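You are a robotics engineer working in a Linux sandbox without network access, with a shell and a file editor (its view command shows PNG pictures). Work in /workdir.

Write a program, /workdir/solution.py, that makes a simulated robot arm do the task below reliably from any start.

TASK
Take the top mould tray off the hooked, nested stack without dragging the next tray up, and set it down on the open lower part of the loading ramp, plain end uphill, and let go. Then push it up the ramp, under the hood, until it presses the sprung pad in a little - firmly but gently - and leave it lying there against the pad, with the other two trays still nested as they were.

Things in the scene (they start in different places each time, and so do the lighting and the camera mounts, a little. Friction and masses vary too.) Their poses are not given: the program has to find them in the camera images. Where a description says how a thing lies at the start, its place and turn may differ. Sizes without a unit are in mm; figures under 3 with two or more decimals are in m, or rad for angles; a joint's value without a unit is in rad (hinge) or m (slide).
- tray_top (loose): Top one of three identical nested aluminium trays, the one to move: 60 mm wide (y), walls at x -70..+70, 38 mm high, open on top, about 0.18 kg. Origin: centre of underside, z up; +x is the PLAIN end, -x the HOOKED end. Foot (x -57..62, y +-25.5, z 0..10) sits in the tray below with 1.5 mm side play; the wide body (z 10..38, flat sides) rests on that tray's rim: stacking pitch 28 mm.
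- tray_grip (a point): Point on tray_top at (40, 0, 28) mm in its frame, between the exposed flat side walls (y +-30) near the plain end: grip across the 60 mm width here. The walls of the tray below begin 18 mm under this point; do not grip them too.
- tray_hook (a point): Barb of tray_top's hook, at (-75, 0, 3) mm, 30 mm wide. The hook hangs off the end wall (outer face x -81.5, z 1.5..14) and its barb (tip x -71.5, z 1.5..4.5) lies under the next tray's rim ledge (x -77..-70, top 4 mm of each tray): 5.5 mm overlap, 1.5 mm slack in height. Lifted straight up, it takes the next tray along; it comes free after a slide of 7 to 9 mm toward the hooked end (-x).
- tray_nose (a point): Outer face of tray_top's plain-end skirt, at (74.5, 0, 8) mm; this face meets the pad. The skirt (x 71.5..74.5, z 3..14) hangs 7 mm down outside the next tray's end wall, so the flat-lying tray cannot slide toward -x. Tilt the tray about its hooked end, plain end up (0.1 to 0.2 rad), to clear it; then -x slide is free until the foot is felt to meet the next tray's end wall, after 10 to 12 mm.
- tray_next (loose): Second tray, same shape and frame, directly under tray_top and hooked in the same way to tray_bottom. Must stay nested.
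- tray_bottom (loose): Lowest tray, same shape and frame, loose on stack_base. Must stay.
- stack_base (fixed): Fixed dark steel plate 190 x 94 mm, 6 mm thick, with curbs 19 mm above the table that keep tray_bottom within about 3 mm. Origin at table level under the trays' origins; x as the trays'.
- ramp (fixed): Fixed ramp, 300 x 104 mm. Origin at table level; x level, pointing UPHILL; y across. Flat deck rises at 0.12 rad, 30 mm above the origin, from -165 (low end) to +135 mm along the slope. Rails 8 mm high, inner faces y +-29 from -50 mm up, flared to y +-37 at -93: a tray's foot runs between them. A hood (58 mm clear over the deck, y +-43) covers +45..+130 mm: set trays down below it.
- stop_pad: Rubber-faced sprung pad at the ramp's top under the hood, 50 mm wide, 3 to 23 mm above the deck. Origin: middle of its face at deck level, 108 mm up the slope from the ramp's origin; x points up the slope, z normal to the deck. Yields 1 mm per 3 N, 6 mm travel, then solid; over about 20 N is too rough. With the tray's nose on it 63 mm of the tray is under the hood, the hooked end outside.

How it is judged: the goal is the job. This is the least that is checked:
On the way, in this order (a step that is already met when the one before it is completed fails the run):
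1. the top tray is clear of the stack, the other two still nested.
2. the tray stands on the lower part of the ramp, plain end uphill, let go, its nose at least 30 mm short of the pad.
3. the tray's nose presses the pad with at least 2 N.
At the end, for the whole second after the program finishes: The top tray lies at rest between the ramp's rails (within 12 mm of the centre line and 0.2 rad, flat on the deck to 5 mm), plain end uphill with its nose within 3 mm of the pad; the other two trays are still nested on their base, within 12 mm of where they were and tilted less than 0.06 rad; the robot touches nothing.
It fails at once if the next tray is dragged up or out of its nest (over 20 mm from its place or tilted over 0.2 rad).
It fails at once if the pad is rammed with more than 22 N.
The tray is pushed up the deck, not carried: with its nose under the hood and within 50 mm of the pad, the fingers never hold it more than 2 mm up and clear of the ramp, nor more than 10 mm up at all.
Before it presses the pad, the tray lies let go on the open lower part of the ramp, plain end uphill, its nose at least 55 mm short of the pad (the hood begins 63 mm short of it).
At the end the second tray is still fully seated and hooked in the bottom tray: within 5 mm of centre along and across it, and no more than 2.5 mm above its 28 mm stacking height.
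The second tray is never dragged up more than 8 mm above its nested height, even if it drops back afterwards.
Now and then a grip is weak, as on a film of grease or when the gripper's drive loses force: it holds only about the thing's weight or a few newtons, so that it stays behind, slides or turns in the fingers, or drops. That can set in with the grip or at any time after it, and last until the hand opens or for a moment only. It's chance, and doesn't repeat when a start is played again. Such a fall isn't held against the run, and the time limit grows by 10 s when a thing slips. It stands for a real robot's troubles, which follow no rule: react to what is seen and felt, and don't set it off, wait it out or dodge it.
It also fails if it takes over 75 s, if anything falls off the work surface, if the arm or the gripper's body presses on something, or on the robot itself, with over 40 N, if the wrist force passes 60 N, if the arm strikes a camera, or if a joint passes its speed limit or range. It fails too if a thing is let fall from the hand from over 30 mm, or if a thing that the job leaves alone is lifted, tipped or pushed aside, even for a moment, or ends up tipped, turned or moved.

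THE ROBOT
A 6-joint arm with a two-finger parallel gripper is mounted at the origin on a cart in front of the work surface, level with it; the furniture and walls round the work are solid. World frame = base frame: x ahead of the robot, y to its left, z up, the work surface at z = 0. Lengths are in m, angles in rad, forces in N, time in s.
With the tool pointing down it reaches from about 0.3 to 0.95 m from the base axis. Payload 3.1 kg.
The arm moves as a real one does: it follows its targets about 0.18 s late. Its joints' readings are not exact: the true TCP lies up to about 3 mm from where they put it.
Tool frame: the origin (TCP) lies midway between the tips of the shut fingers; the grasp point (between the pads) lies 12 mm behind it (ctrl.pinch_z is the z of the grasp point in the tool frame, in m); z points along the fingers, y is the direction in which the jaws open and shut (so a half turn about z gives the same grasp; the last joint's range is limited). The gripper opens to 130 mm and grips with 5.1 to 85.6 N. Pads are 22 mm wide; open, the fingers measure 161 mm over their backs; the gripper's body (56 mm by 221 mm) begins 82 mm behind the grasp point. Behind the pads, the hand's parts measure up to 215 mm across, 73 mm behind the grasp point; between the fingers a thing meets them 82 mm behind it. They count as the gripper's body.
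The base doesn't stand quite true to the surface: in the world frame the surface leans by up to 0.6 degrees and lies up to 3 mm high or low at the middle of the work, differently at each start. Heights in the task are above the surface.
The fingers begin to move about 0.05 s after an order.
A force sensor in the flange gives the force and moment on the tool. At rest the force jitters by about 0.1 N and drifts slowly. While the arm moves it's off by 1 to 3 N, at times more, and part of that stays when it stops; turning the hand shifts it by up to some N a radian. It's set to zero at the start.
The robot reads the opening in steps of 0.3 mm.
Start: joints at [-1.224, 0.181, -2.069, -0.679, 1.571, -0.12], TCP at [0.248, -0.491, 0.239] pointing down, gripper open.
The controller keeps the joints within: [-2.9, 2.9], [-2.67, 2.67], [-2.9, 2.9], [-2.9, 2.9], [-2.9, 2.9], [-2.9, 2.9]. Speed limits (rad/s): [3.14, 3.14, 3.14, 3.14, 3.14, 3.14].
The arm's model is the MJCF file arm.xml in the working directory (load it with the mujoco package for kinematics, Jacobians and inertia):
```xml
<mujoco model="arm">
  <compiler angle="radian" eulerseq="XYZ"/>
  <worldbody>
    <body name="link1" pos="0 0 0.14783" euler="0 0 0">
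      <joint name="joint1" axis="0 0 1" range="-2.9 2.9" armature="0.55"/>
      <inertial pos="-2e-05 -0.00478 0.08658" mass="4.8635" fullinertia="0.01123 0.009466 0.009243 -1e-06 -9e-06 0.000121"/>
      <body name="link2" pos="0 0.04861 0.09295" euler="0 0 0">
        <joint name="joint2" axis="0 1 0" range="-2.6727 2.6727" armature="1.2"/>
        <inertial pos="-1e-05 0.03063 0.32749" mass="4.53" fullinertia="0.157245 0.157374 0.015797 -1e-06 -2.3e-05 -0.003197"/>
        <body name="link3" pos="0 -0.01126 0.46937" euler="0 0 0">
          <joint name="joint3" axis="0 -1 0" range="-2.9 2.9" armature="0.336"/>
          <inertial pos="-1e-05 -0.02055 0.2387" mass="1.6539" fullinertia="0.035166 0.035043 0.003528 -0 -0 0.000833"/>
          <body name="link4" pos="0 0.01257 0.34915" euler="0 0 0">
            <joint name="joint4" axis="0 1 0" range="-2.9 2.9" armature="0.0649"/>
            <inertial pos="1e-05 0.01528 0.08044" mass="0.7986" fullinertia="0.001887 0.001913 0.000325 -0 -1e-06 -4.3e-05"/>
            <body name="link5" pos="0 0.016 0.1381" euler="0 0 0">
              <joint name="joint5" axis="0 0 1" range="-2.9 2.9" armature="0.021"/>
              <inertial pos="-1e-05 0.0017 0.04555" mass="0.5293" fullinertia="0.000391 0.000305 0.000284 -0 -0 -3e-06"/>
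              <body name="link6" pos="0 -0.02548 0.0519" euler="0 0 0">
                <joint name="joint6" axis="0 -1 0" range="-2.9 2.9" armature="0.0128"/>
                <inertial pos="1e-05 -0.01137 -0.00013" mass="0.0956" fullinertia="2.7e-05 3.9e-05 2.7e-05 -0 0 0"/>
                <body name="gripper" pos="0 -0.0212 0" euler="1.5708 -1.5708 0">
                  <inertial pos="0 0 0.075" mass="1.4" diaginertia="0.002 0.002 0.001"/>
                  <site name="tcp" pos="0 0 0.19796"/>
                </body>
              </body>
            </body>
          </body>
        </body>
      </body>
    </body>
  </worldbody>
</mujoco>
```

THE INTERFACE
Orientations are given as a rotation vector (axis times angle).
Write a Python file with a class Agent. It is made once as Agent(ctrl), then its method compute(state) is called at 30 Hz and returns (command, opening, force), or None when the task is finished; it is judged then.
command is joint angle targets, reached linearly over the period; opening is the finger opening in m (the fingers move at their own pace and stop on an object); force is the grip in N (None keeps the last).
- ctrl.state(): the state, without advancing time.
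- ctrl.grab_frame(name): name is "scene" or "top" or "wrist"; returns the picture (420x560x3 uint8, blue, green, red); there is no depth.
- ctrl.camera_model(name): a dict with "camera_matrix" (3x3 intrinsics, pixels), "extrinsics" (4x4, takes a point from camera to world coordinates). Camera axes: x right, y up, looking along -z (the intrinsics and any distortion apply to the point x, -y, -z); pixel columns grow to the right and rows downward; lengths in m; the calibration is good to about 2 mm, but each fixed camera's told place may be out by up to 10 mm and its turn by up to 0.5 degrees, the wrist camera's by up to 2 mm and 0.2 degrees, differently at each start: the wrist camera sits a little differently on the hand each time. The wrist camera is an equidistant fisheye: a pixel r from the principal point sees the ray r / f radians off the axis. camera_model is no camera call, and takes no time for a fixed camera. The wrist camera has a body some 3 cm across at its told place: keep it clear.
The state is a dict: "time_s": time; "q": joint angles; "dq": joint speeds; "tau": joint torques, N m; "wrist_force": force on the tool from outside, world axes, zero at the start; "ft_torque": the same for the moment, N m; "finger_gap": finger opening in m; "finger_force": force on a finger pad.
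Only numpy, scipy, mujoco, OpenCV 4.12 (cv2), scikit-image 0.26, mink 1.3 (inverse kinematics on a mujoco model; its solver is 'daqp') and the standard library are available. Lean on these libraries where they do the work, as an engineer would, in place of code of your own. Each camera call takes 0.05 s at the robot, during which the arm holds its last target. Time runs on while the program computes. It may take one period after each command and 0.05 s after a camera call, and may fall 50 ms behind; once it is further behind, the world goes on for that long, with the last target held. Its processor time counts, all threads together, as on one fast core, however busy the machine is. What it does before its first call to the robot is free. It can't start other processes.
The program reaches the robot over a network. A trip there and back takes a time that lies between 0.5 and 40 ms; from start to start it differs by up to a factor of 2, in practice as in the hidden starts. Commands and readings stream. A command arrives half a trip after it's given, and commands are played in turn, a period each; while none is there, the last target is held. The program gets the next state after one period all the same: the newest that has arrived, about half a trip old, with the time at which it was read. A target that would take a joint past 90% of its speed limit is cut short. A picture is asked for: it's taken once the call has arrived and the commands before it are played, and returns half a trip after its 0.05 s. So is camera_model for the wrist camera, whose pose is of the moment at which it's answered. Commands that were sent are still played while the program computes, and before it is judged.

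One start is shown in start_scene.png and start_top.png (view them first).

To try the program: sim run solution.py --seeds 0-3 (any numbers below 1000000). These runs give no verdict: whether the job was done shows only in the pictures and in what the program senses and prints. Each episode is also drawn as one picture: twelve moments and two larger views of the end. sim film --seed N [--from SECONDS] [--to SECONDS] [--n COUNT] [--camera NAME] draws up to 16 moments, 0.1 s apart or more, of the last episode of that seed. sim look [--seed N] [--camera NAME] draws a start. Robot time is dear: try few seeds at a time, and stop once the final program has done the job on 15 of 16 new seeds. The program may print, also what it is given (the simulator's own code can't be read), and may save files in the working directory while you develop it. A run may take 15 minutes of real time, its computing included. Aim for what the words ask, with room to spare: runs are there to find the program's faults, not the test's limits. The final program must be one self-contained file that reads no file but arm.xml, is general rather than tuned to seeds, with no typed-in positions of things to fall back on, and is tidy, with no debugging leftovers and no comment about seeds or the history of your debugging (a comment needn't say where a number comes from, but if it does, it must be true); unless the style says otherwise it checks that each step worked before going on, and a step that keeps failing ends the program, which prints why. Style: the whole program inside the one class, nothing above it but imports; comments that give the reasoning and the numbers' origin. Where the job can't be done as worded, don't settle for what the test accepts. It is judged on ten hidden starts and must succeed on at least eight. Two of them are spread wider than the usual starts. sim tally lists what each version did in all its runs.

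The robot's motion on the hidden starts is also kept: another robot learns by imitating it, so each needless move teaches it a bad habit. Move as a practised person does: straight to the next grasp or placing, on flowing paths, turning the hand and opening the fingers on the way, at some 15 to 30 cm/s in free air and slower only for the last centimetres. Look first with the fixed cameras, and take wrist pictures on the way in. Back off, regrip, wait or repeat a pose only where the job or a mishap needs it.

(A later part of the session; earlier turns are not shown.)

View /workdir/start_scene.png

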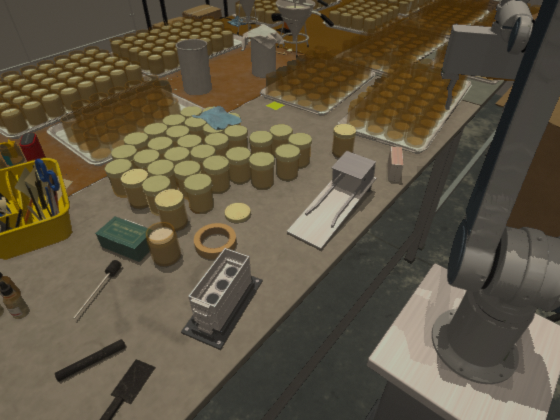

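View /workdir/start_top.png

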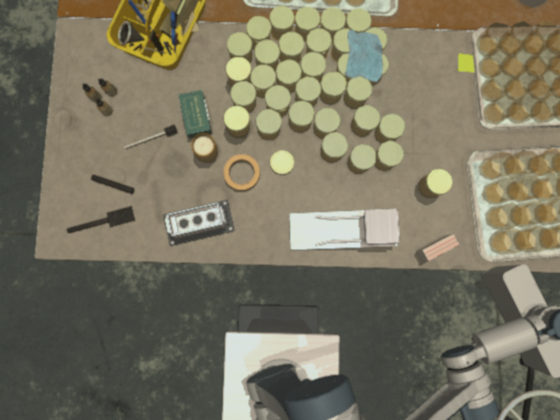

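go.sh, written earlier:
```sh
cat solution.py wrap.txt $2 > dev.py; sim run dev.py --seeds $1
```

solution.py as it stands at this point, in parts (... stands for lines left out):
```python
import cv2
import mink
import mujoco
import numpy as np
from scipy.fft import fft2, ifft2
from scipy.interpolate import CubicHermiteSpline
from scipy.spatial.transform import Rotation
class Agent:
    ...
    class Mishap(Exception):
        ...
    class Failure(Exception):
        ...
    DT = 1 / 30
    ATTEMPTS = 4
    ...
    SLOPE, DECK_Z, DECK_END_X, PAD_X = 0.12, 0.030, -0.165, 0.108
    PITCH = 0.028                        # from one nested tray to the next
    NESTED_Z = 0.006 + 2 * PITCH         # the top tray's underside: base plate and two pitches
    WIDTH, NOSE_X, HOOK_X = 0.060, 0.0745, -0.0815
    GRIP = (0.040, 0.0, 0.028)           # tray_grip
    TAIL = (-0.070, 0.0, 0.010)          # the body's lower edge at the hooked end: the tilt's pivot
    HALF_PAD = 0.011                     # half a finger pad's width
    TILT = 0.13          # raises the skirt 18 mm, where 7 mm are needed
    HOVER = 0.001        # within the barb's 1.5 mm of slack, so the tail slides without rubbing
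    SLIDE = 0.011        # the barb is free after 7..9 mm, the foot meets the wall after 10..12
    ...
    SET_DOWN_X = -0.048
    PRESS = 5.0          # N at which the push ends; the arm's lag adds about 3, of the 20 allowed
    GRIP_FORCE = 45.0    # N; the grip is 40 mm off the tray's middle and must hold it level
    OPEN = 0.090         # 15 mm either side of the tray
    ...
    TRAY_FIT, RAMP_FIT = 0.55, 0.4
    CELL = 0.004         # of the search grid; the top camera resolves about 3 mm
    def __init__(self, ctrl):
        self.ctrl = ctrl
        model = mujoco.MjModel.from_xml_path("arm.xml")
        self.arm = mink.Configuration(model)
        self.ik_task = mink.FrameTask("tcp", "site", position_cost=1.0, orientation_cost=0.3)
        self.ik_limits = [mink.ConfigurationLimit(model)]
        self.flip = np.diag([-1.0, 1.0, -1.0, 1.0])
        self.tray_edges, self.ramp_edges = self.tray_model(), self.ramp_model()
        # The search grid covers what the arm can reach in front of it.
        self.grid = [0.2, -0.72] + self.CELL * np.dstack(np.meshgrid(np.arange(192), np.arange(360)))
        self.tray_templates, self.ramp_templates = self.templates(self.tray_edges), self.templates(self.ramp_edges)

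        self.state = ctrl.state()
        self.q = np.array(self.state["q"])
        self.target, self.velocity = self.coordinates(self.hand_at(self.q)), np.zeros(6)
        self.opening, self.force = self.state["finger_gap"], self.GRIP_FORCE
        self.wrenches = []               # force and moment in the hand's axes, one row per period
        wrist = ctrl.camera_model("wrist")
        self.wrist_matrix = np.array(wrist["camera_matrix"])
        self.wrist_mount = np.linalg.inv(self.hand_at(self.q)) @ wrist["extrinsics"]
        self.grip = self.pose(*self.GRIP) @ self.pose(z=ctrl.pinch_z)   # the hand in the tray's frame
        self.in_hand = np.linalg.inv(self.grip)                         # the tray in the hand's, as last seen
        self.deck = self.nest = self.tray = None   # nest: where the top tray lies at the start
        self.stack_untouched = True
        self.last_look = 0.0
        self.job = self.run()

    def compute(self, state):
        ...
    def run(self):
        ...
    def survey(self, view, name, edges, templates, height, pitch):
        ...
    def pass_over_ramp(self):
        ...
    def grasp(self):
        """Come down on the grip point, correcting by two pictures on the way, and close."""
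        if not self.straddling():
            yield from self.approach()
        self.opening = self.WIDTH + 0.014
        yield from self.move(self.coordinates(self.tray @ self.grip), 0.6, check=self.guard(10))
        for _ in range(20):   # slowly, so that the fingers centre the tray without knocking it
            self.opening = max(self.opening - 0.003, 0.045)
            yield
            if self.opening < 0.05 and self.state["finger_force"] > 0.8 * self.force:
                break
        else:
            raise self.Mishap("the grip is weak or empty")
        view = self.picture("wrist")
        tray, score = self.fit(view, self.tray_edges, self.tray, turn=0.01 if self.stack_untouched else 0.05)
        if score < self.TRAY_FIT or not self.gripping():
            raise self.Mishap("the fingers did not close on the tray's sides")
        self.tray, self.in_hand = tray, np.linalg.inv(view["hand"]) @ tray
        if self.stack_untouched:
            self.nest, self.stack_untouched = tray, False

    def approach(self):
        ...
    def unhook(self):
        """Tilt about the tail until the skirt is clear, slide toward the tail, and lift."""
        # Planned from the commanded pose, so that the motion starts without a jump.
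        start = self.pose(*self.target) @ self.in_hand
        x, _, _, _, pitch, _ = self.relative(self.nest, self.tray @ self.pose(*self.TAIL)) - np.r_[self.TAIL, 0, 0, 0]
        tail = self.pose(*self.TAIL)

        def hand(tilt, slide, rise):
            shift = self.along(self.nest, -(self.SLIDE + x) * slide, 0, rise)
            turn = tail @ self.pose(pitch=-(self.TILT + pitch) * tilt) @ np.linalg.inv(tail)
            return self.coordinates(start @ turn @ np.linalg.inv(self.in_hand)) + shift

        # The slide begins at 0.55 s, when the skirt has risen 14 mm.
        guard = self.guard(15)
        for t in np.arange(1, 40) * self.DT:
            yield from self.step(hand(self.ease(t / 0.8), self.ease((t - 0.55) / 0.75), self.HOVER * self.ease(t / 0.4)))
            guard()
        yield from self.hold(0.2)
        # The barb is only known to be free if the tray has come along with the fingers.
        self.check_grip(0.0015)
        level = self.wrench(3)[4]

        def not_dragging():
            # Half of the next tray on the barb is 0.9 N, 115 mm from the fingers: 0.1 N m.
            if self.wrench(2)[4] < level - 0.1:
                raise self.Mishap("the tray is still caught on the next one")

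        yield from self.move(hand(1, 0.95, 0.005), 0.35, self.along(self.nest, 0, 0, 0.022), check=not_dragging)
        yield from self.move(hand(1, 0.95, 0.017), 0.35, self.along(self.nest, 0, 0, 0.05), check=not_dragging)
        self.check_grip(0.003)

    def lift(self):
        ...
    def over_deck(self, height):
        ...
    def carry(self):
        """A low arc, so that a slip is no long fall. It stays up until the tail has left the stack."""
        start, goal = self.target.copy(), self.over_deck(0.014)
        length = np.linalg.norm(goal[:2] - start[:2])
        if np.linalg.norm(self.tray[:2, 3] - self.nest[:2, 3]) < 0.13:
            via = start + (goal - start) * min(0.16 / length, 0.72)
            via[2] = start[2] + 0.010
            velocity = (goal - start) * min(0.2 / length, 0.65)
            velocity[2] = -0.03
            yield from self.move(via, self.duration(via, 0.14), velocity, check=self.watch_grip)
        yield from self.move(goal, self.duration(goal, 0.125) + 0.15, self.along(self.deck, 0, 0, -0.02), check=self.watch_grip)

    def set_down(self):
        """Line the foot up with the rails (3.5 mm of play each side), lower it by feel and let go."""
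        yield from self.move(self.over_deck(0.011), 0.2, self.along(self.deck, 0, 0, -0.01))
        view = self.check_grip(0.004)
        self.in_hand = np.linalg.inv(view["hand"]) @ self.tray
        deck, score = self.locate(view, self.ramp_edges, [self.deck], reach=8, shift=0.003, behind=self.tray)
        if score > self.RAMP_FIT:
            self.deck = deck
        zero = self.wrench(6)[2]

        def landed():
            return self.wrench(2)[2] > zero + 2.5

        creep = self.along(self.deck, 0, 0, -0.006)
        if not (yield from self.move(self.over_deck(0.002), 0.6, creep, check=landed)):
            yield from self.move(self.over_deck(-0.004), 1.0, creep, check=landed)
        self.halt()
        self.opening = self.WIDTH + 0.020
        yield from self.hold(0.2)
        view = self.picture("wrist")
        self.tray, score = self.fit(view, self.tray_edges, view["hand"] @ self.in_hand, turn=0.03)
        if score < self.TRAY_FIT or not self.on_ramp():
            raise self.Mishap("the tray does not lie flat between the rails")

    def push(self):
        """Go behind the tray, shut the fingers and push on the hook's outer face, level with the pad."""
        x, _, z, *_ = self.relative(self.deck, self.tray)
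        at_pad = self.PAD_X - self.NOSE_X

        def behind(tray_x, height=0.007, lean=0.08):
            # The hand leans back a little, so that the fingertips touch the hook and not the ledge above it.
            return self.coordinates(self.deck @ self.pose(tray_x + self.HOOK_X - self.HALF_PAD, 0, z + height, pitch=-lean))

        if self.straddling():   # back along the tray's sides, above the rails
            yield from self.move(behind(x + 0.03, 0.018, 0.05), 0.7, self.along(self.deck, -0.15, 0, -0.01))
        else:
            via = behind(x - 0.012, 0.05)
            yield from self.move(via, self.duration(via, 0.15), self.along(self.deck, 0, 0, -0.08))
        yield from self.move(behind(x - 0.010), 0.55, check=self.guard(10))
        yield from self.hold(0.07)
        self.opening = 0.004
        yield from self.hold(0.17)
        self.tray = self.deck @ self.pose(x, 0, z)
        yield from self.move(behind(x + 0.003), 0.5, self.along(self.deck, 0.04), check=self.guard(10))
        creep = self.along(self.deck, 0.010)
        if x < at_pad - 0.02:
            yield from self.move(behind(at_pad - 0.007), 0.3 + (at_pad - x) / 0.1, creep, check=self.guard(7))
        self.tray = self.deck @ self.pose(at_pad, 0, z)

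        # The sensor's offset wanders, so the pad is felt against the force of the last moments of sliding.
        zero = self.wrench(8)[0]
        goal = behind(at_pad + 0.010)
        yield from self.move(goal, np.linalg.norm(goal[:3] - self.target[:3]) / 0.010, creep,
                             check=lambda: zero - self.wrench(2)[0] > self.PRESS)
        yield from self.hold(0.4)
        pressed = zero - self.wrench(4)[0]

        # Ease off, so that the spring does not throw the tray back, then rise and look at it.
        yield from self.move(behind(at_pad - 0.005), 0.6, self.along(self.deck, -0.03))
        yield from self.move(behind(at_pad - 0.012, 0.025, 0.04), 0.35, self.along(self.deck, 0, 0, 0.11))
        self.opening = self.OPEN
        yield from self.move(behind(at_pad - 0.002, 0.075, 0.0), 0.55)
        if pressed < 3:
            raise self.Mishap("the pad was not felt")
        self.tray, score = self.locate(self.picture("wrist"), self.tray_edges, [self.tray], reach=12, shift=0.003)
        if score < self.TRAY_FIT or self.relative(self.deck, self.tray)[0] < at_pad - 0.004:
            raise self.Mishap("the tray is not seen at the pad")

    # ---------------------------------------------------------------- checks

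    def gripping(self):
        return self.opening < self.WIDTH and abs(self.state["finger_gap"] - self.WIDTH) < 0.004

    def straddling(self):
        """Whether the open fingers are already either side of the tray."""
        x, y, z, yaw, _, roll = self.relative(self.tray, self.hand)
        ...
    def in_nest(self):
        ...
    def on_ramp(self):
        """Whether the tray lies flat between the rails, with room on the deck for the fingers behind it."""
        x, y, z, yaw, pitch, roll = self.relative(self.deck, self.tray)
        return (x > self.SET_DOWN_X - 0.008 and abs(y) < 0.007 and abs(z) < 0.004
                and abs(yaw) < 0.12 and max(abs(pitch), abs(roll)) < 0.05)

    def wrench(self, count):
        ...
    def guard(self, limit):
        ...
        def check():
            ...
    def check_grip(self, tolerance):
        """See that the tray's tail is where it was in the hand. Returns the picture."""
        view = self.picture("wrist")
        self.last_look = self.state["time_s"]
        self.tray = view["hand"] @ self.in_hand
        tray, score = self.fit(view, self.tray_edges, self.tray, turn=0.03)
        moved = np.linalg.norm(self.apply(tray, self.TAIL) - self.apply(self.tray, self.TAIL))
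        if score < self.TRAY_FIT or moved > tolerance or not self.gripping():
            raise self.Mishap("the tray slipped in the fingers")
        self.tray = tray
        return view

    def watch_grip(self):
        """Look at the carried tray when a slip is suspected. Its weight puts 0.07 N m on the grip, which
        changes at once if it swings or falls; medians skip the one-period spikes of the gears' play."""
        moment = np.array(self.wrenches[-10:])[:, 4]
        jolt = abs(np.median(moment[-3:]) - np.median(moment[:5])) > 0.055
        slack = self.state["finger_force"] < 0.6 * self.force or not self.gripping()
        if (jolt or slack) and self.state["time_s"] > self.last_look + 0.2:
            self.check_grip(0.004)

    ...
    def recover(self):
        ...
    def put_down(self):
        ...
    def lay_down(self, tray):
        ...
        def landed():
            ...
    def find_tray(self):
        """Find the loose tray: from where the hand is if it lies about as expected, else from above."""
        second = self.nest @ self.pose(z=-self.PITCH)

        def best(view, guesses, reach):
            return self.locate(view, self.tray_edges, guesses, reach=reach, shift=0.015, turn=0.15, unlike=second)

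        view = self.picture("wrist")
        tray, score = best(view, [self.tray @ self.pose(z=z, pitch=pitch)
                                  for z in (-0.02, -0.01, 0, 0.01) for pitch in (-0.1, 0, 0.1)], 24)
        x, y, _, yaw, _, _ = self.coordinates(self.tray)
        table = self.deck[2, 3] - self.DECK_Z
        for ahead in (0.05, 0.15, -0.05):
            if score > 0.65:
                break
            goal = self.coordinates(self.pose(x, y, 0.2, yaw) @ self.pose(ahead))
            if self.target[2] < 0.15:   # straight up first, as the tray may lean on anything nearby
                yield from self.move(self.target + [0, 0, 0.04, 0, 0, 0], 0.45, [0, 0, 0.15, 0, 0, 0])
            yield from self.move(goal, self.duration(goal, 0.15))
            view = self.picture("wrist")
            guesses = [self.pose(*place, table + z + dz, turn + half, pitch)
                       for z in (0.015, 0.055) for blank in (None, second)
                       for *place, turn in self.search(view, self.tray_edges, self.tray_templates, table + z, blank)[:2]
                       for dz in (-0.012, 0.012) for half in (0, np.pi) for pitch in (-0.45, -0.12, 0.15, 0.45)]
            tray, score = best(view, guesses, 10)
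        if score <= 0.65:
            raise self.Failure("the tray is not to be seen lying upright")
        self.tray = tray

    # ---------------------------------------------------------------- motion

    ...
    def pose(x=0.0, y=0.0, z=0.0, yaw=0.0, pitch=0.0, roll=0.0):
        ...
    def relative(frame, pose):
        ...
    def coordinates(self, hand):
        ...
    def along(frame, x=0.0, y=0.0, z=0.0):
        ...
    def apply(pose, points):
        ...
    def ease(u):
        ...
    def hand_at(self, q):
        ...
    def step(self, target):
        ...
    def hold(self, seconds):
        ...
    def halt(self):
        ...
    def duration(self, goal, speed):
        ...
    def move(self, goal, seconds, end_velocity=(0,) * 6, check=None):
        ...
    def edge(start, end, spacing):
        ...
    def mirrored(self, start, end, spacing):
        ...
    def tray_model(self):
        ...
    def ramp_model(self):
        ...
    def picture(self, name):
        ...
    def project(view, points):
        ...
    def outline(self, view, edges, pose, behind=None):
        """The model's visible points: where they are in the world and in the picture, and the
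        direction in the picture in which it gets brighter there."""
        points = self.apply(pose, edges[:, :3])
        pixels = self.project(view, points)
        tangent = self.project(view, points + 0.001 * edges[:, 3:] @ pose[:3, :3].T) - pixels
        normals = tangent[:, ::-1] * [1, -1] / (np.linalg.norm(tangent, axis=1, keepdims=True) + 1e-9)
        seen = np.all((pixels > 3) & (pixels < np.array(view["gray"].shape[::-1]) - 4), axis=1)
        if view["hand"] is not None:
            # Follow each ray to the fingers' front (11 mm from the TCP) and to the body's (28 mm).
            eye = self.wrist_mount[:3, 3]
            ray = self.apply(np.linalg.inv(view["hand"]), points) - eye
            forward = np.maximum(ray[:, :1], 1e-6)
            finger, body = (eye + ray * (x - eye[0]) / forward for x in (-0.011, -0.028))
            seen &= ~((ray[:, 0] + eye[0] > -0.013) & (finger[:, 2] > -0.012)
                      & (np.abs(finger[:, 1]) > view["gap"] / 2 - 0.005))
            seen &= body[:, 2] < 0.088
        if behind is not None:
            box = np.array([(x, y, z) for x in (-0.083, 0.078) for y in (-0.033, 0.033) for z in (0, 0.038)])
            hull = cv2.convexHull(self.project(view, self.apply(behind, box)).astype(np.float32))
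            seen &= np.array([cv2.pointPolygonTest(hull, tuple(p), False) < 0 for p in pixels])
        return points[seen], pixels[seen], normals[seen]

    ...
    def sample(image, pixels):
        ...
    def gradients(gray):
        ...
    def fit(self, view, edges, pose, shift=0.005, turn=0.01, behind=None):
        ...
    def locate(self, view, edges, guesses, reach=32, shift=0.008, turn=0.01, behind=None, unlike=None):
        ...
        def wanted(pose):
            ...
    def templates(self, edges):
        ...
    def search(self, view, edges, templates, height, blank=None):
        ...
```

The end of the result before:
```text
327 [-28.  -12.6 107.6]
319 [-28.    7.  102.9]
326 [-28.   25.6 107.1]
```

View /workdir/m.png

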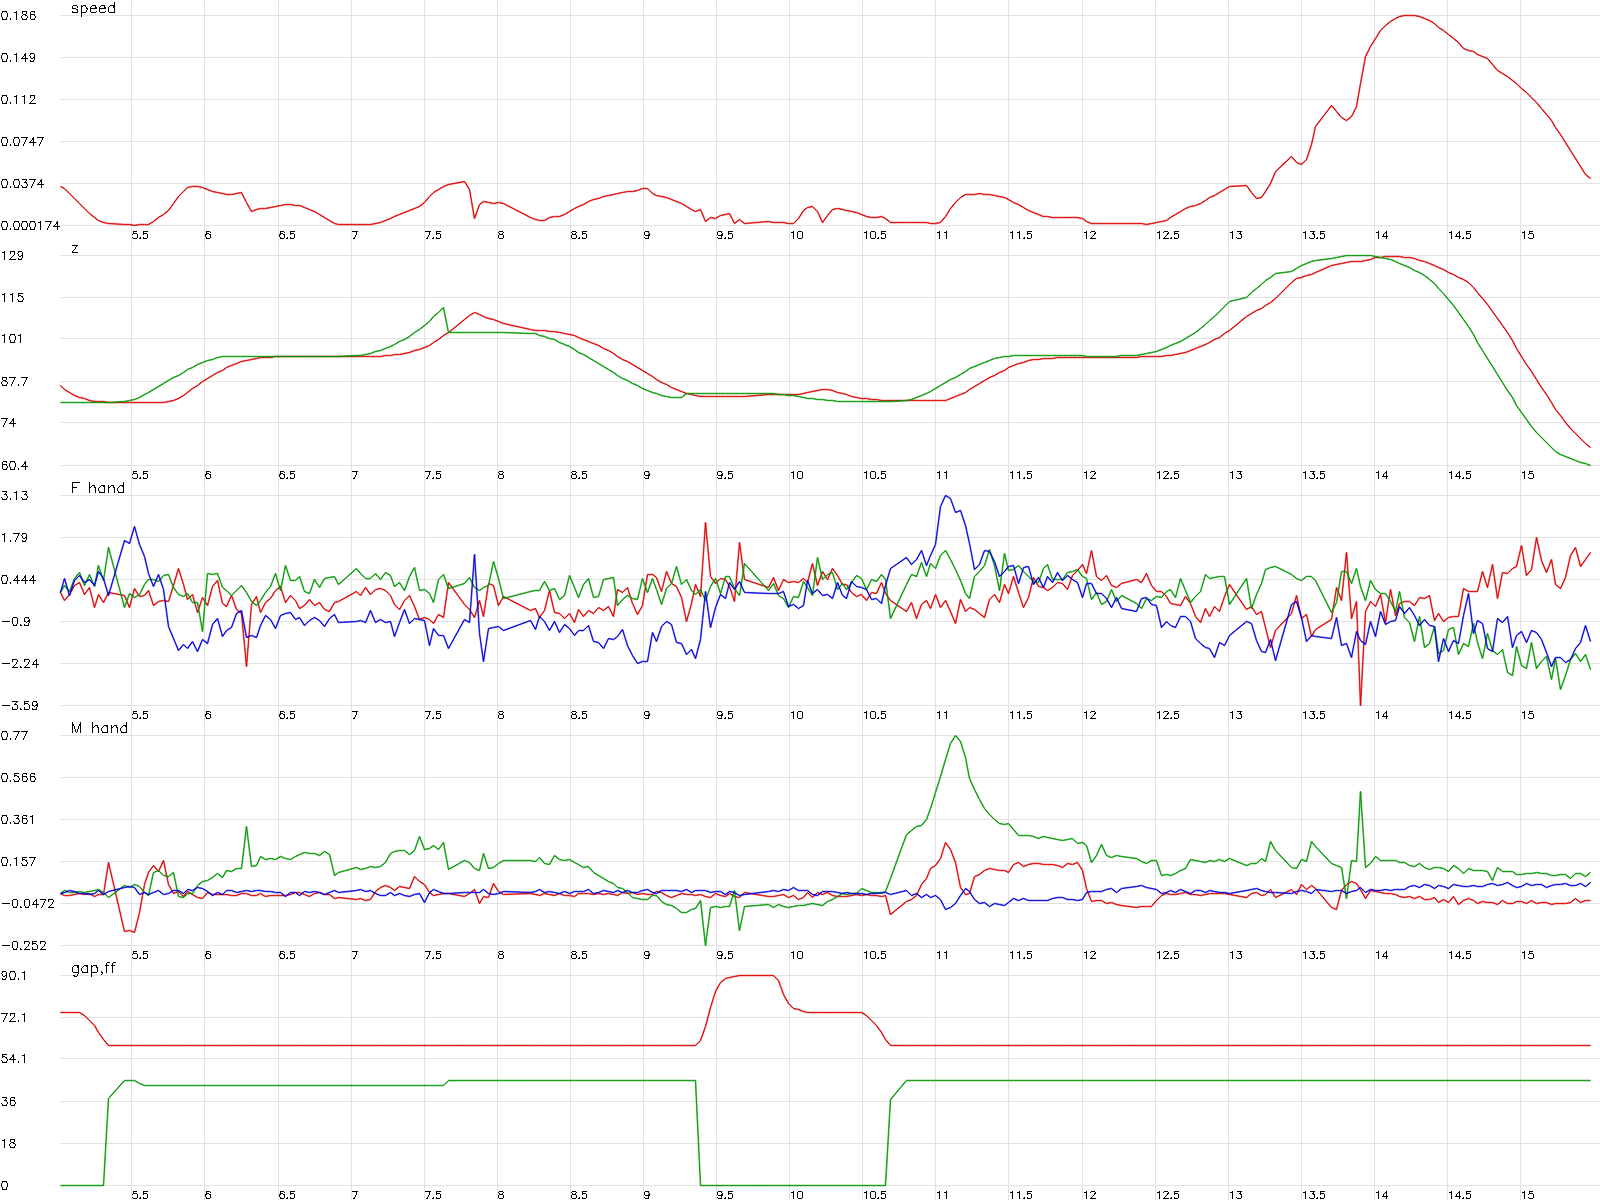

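```bash
cd /workdir; python - <<'E'
s=open('solution.py').read()
def rep(a,b):
    global s
    assert s.count(a)==1,(s.count(a),a); s=s.replace(a,b)
rep("seen &= body[:, 2] < 0.088","seen &= body[:, 2] < 0.100")
rep('''hand(1, 0.95, 0.017), 0.35, self.along(self.nest, 0, 0, 0.05)''','''hand(1, 0.95, 0.019), 0.4, self.along(self.nest, 0, 0, 0.04)''')
rep('''            via[2] = start[2] + 0.010
''','''            via[2] = start[2] + 0.009
''')
rep('''            yield from self.move(via, self.duration(via, 0.14), velocity, check=self.watch_grip)
''','''            seconds = self.duration(via, 0.14)
            # A tail that has sunk onto the stack would hook its far wall: look while there is room to stop.
            self.look_due = self.state["time_s"] + 0.7 * seconds
            yield from self.move(via, seconds, velocity, check=self.watch_grip)
''')
rep('''        self.last_look = 0.0
''','''        self.last_look, self.look_due = 0.0, np.inf
''')
rep('''        self.last_look = self.state["time_s"]
''','''        self.last_look, self.look_due = self.state["time_s"], np.inf
''')
rep("> 0.055\n","> 0.07\n")
rep('''        if (jolt or slack) and self.state["time_s"] > self.last_look + 0.2:
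            self.check_grip(0.004)''','''        # The halt for a picture is a jolt of its own, hence the pause after one.
        if self.state["time_s"] > (self.last_look + 0.35 if jolt or slack else self.look_due) or not self.gripping():
            self.check_grip(0.005)''')
rep(''' < 0.6 * self.force or not self.gripping()''',''' < 0.6 * self.force''')
rep('''        view = self.check_grip(0.004)
        self.in_hand = np.linalg.inv(view["hand"]) @ self.tray
        deck, score = self.locate(view, self.ramp_edges, [self.deck], reach=8, shift=0.003, behind=self.tray)
        if score > self.RAMP_FIT:
            self.deck = deck
''','''        self.refine_deck(self.check_grip(0.005))
''')
rep('''    def gripping(self):''','''    def refine_deck(self, view):
        """Measure the ramp again around the tray: seen in one picture, their offset is exact."""
        deck, score = self.locate(view, self.ramp_edges, [self.deck], reach=8, shift=0.003, behind=self.tray)
        if score > self.RAMP_FIT:
            self.deck = deck

    def gripping(self):''')
rep('''        self.tray, score = self.locate(self.picture("wrist"), self.tray_edges, [self.tray], reach=12, shift=0.003)
        if score < self.TRAY_FIT or self.relative(self.deck, self.tray)[0] < at_pad - 0.004:''','''        view = self.picture("wrist")
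        self.refine_deck(view)
        self.tray, score = self.locate(view, self.tray_edges, [self.tray], reach=12, shift=0.003)
        if score < self.TRAY_FIT or self.relative(self.deck, self.tray)[0] < at_pad - 0.003:''')
rep('''        yield from self.move(behind(at_pad - 0.002, 0.075, 0.0), 0.55)
''','''        yield from self.move(behind(at_pad - 0.002, 0.075, 0.0), 0.55)
        yield from self.hold(0.1)
''')
rep("max(abs(pitch), abs(roll)) < 0.05","max(abs(pitch), abs(roll)) < 0.07")
rep('''lying upright")
        self.tray = tray
''','''lying upright")
        self.tray = tray
        if self.relative(self.deck, tray)[0] > self.DECK_END_X / 2:
            self.refine_deck(view)
''')
open('solution.py','w').write(s)
E
cat > inj_short.txt <<'E'
    def unhook(s):
        s.n = getattr(s,'n',0)+1; s.SLIDE = 0.003 if s.n==1 else 0.011
        try: yield from super().unhook()
        finally: s.SLIDE = 0.011
E
mk(){ cat > $1 <<E
    def inject(s, r):
        t0 = [t for t, n in s.ev if n == 'carry']
        if t0 and $2 < s.state['time_s'] - t0[0] < $2 + $3 and s.opening < .05 and s.opening > .01 and sum(n=='grasp' for t,n in s.ev)==1:
            print('   inj %.2f gap %.1f ff %.1f' % (s.state['time_s'], s.state['finger_gap']*1e3, s.state['finger_force'])) if len(s.L)%4==0 else 0
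            return r[0], $4, $5
        return r
E
}
mk inj_a.txt 0.3 9 0.045 5.1
sh go.sh 7 inj_short.txt; python an.py - 4.5 12; cp m.png m3.png; sh go.sh 8 inj_a.txt
```

View /workdir/m3.png

```text
seed 7: ran (25.43 s, 0.22 s of it while the program computed)
  peaks (forces smoothed over 0.04 s; joint_speed as a share of its limit): {'wrist_N': 10.35, 'joint_speed': 0.24}
  printed:
    0.01 > pass_over_ramp
      1.85 pic1 ramp 0.81 [  434.7  -157.4    34.4 -1358.2  -116.4    -5.1] hand  deck [ 1.1 -1.5  1.4 17.8  1.  10.2]
    1.78 > grasp
    1.78 > approach
      3.72 pic2 tray 0.96 [  509.1   311.2    68.8 -2004.3     1.7     2.5] hand [ -71.3   -1.5 -101.1   31.1   -1.1    3.1] deck 
      4.45 pic3 tray 0.94 [  509.2   310.9    68.1 -2005.7     4.3     4.9] hand [-39.9  -1.1 -50.1   1.9   0.1   0.4] deck 
      5.38 pic4 tray 0.93 [  509.1   310.6    68.4 -2001.6     1.7     4.6] hand [-39.5   0.2 -16.5   3.2  -2.9  -0.6] deck 
    5.32 > unhook
      6.95 pic5 tray 0.95 [  510.    312.3    78.4 -2003.2  -128.8     5.7] hand [-39.6   0.2 -16.4   3.   -2.8   0.8] deck 
    Attempt 1: the tray is still caught on the next one.
    7.48 > recover
    7.48 > put_down
      7.85 pic6 tray 0.94 [  510.2   312.3    84.1 -2003.   -133.8     7.2] hand [-39.4   0.3 -16.6   3.2  -7.7   2.4] deck 
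    7.78 > lay_down
    9.16 > find_tray
      9.22 pic7 tray 0.89 [  512.    312.6    71.8 -2000.6   -48.4     5.9] hand [-39.9   1.1 -16.5   6.  -27.2  -1.7] deck 
    9.16 > grasp
      10.16 pic8 tray 0.94 [  512.2   312.6    71.8 -1999.5   -48.6     6.2] hand [-40.1   0.3 -16.5   1.1  -0.4   0.3] deck 
    10.09 > unhook
      11.72 pic9 tray 0.93 [  515.2   319.     78.7 -1999.7  -127.8     4.1] hand [-40.1   0.2 -16.5   1.1   0.2  -2.4] deck 
      12.53 pic10 tray 0.95 [  514.9   318.8    89.7 -2000.   -128.8     8.7] hand [-40.1   0.3 -16.5   1.    0.1   3. ] deck 
    12.46 > carry
      13.36 pic11 tray 0.89 [  503.    263.1   111.1 -1913.7  -126.1     1. ] hand [-40.1   0.2 -16.4   1.1   0.9  -1.6] deck 
      13.72 pic12 tray 0.89 [  491.7   208.7   110.6 -1832.1  -124.4     0.2] hand [-40.1   0.2 -16.4   1.5   0.5  -1.4] deck 
      14.09 pic13 tray 0.89 [  479.3   150.2   103.8 -1744.2  -123.5    -3.3] hand [-40.1   0.2 -16.4   2.   -0.6  -3.6] deck 
      14.49 pic14 tray 0.89 [  467.     89.1    95.5 -1653.2  -120.7     1.3] hand [-40.1   0.2 -16.5   1.5  -0.1  -1. ] deck 
      14.89 pic15 tray 0.88 [  455.2    33.5    85.9 -1570.3  -121.7     1.4] hand [-40.    0.3 -16.4   1.3  -0.7   0.6] deck 
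    16.39 > set_down
      16.66 pic16 tray 0.75 [  424.4  -109.     41.9 -1358.1  -116.7    -3.7] hand [-40.1   0.3 -16.7   1.4  -0.8   1.8] deck [-48.3   0.1  13.2   0.1  -0.3   1.4]
      16.66 pic16 ramp 0.95 [  436.4  -156.6    32.  -1356.8  -118.5    -1.9] hand  deck [-0.7  1.8 -2.3  1.4 -2.1  3.3]
      17.93 pic17 tray 0.72 [  426.8  -110.5    26.  -1357.4  -127.5    10.8] hand [-40.    0.5 -17.2   1.2  -8.8  11.9] deck [-47.5   0.4  -0.3  -0.6  -9.1  12.6]
    17.86 > push
      24.12 pic18 ramp 0.80 [  437.6  -156.3    32.9 -1357.5  -119.2    -0.9] hand  deck [ 0.1  1.2  1.  -0.7 -0.7  0.9]
      24.12 pic18 tray 0.80 [  447.   -188.4    36.4 -1355.6  -118.5     1.2] hand [ 96.2   4.3 -71.4   0.8   4.6   3.9] deck [33.6  2.4 -0.6  1.9  0.7  2.3]
    Done: the tray lies against the pad.
    data/run_7364.pkl
seed 7 drawn, picture: /workdir/pics/film_12_7.png
1 run
seed 8: ran (26.89 s, 0.22 s of it while the program computed)
  peaks (forces smoothed over 0.04 s; joint_speed as a share of its limit): {'wrist_N': 11.29, 'joint_speed': 0.41}
  printed:
    0.01 > pass_over_ramp
      1.71 pic1 ramp 0.65 [  472.2  -213.6    35.4 -1491.7  -127.     -3. ] hand  deck [-3.5  3.8  5.6 18.  -7.7 -3.6]
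    1.64 > grasp
    1.64 > approach
      3.77 pic2 tray 0.99 [  520.4   297.3    63.8 -1451.5    -2.9    -3.9] hand [ -68.9   -1.3 -103.9   33.    -1.6    0.5] deck 
      4.51 pic3 tray 0.97 [  520.1   296.9    63.3 -1451.8    -4.5    -2.1] hand [-40.8  -1.  -49.2   2.8  -1.8   1.7] deck 
      5.44 pic4 tray 0.97 [  520.4   296.7    63.9 -1448.9   -10.1     1.6] hand [-39.8   0.2 -16.1   3.2  -5.7   3.4] deck 
    5.38 > unhook
      7.01 pic5 tray 0.97 [  519.3   307.2    72.4 -1454.6  -115.8     0.4] hand [-40.5   0.3 -18.2  -2.4  18.7   0.3] deck 
      7.81 pic6 tray 0.94 [  518.9   307.1    82.8 -1453.6  -116.7    -1.3] hand [-40.5   0.3 -18.3  -1.7  18.3   0.5] deck 
    7.74 > carry
       inj 8.07 gap 59.8 ff 5.1
      8.18 pic7 tray 0.91 [  520.7   302.3    94.  -1453.3  -172.1     4.1] hand [-38.8   0.3 -20.7  -2.1 -38.4   0.8] deck 
    Attempt 1: the tray slipped in the fingers.
    8.11 > recover
    8.11 > put_down
       inj 8.28 gap 59.8 ff 5.1
       inj 8.41 gap 59.8 ff 5.1
      8.53 pic8 tray 0.94 [  518.6   298.4    90.7 -1453.1  -244.4    -1. ] hand [ -36.4    0.3  -23.8   -2.9 -111.7   -0. ] deck 
    8.47 > lay_down
       inj 8.68 gap 59.8 ff 5.1
       inj 8.81 gap 59.8 ff 5.1
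       inj 8.94 gap 59.8 ff 5.1
       inj 9.07 gap 59.8 ff 5.1
       inj 9.21 gap 59.8 ff 5.1
       inj 9.34 gap 59.8 ff 5.1
       inj 9.47 gap 60.2 ff 5.1
    9.94 > find_tray
      10.01 pic9 tray 0.97 [  524.4   299.     71.8 -1450.9    29.6   175.4] hand [-36.5   3.8 -21.6  -3.9 -70.7 171.2] deck 
    9.94 > grasp
    9.94 > approach
      10.57 pic10 tray 0.98 [  524.6   298.2    74.1 -1452.7    30.5   179.6] hand [-52.9   1.4 -78.6   0.8 -18.   46.6] deck 
      11.30 pic11 tray 0.99 [  524.2   299.2    72.  -1452.8    30.5   180.2] hand [-41.7  -0.5 -51.   -0.6  -0.5   1.9] deck 
      12.23 pic12 tray 0.97 [  524.4   299.1    72.1 -1451.     23.9   182.3] hand [-39.9   0.1 -16.6   3.6  -6.2   1.8] deck 
    12.17 > lift
      13.30 pic13 tray 0.95 [  524.6   298.8    93.3 -1453.4   -82.2    46.7] hand [-39.9   0.1 -16.7   3.8 -10.6   2.3] deck 
    13.23 > carry
      14.13 pic14 tray 0.92 [  517.5   241.6   110.8 -1455.5  -123.1    -1.4] hand [-40.    0.1 -16.6   3.7  -8.8   1.4] deck 
      14.53 pic15 tray 0.88 [  510.    180.4   111.5 -1459.9  -123.      0.6] hand [-40.    0.2 -16.7   3.6  -8.4   3.1] deck 
      14.93 pic16 tray 0.94 [  502.1   115.2   104.  -1464.9  -124.2     0.7] hand [-40.    0.2 -16.6   3.5  -9.1   2.9] deck 
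      15.33 pic17 tray 0.93 [  495.     53.8    95.  -1470.2  -124.9     2.5] hand [-39.9   0.2 -16.8   3.6  -8.6   3.7] deck 
      15.73 pic18 tray 0.92 [  488.2    -2.2    85.4 -1475.6  -126.1     0.1] hand [-39.9   0.1 -16.7   3.7  -8.3   2.8] deck 
      16.13 pic19 tray 0.91 [  482.2   -51.2    76.8 -1480.6  -127.4    -0.8] hand [-40.    0.1 -16.7   3.6  -8.6   2.9] deck [-154.5   22.6   61.6   11.    -0.5    3.7]
      16.50 pic20 tray 0.91 [  477.6   -88.8    69.4 -1484.8  -126.      0.7] hand [-40.    0.2 -16.7   3.2  -6.8   4.7] deck [-118.7   15.    49.6    6.9    0.9    4.6]
      16.90 pic21 tray 0.82 [  472.4  -121.6    61.3 -1486.8  -127.2    -2.3] hand [-40.    0.2 -16.7   3.6  -7.9   4. ] deck [-87.6   7.3  37.4   4.9  -0.3   1.4]
      17.26 pic22 tray 0.71 [  470.9  -143.2    55.4 -1488.3  -127.9    -0.9] hand [-40.    0.1 -16.7   3.8  -8.3   3.5] deck [-67.2   4.2  28.8   3.3  -0.9   2.6]
    17.69 > set_down
      17.96 pic23 tray 0.75 [  468.7  -164.6    42.4 -1492.3  -129.5     1.5] hand [-40.    0.2 -16.9   3.4  -8.3   5.9] deck [-47.8   0.4  13.2  -0.6  -2.6   4.4]
      17.96 pic23 ramp 0.93 [  473.1  -214.2    33.3 -1496.8  -126.7    -2.4] hand  deck [ 0.4  0.9 -2.2 -5.   0.3  0. ]
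      19.39 pic24 tray 0.68 [  470.5  -166.8    26.5 -1497.7  -138.1     0.7] hand [-39.7   0.2 -17.1   2.6 -16.7   2.9] deck [-47.9   0.8  -0.7  -1.  -11.4   3. ]
    19.32 > push
      25.58 pic25 ramp 0.82 [  474.3  -213.8    33.7 -1496.6  -125.8    -2.3] hand  deck [-0.2  1.2  0.5  0.1  0.8  0.1]
      25.58 pic25 tray 0.75 [  480.   -247.3    36.4 -1499.7  -123.4    -1. ] hand [ 96.4   4.9 -72.5  -3.4   8.    1.1] deck [33.9  3.2 -1.6 -3.   2.5  0.9]
    Done: the tray lies against the pad.
    data/run_7558.pkl
seed 8 drawn, picture: /workdir/pics/film_13_8.png
1 run
```

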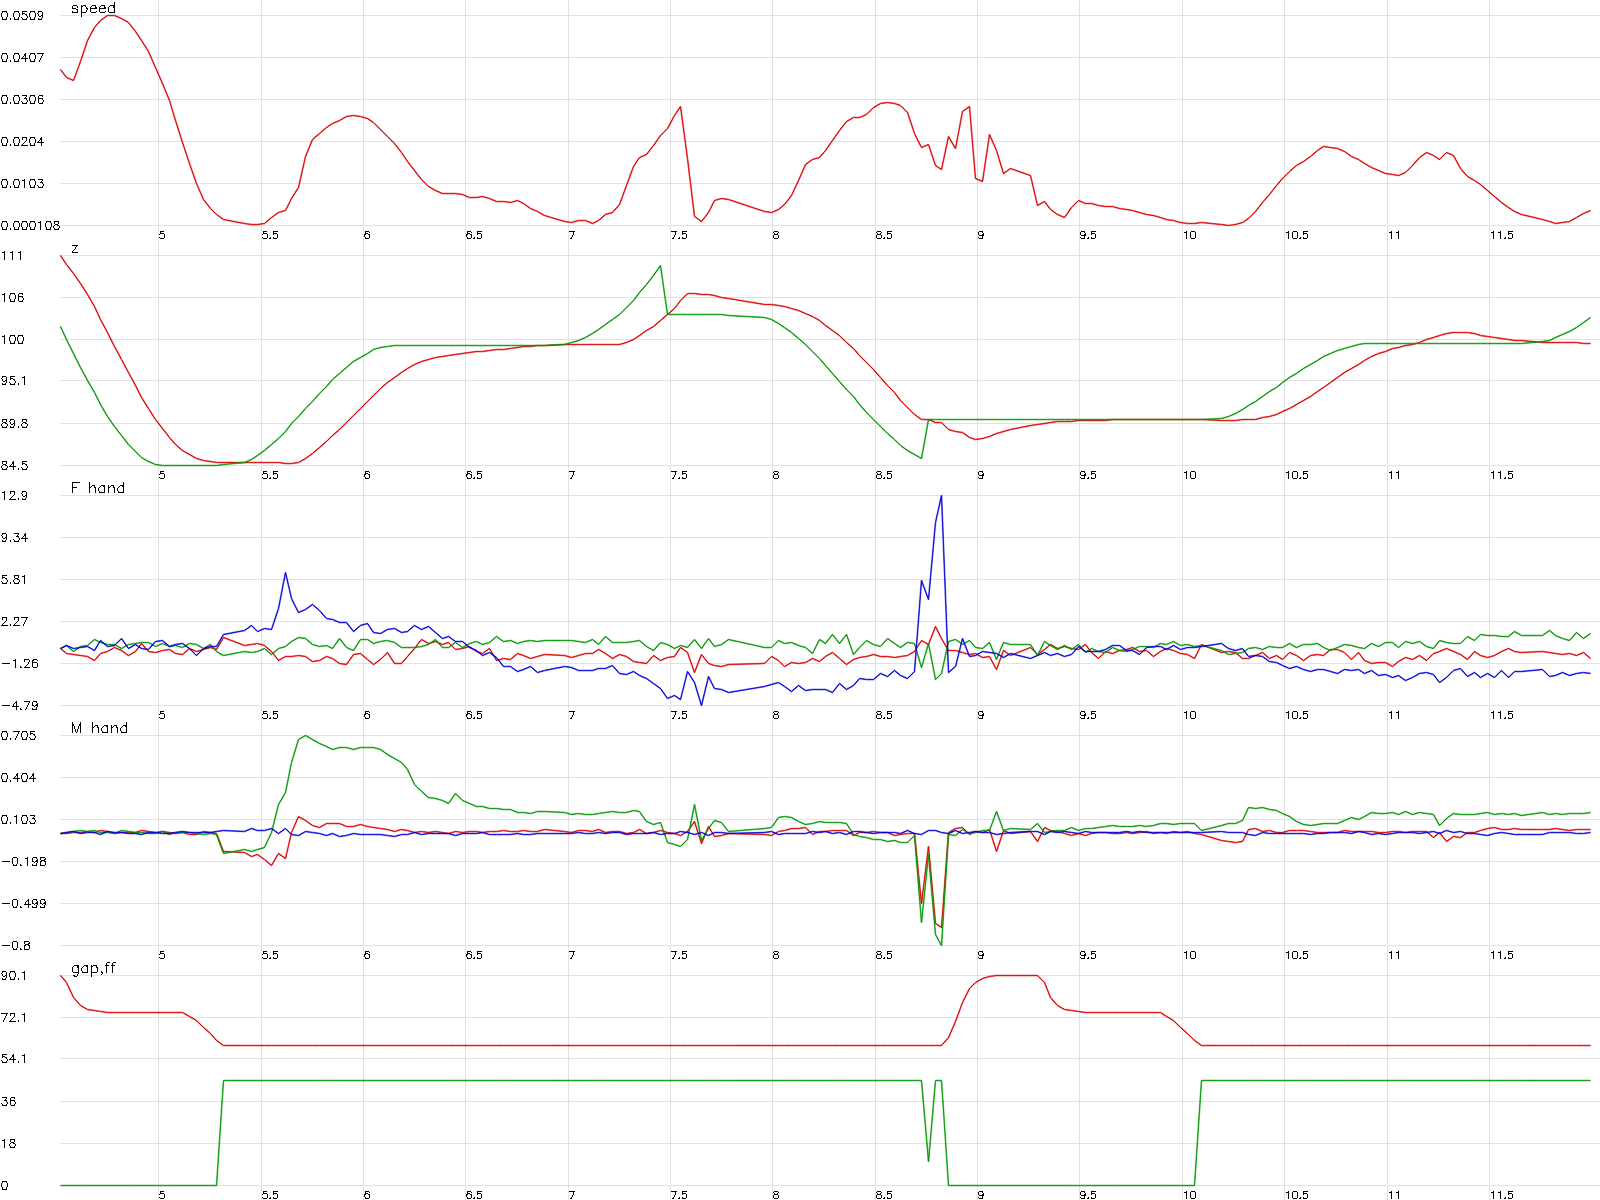

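```bash
cd /workdir; python an.py 7558 5 14 4 5 7 8 9 10 12 13
```

View /workdir/m.png

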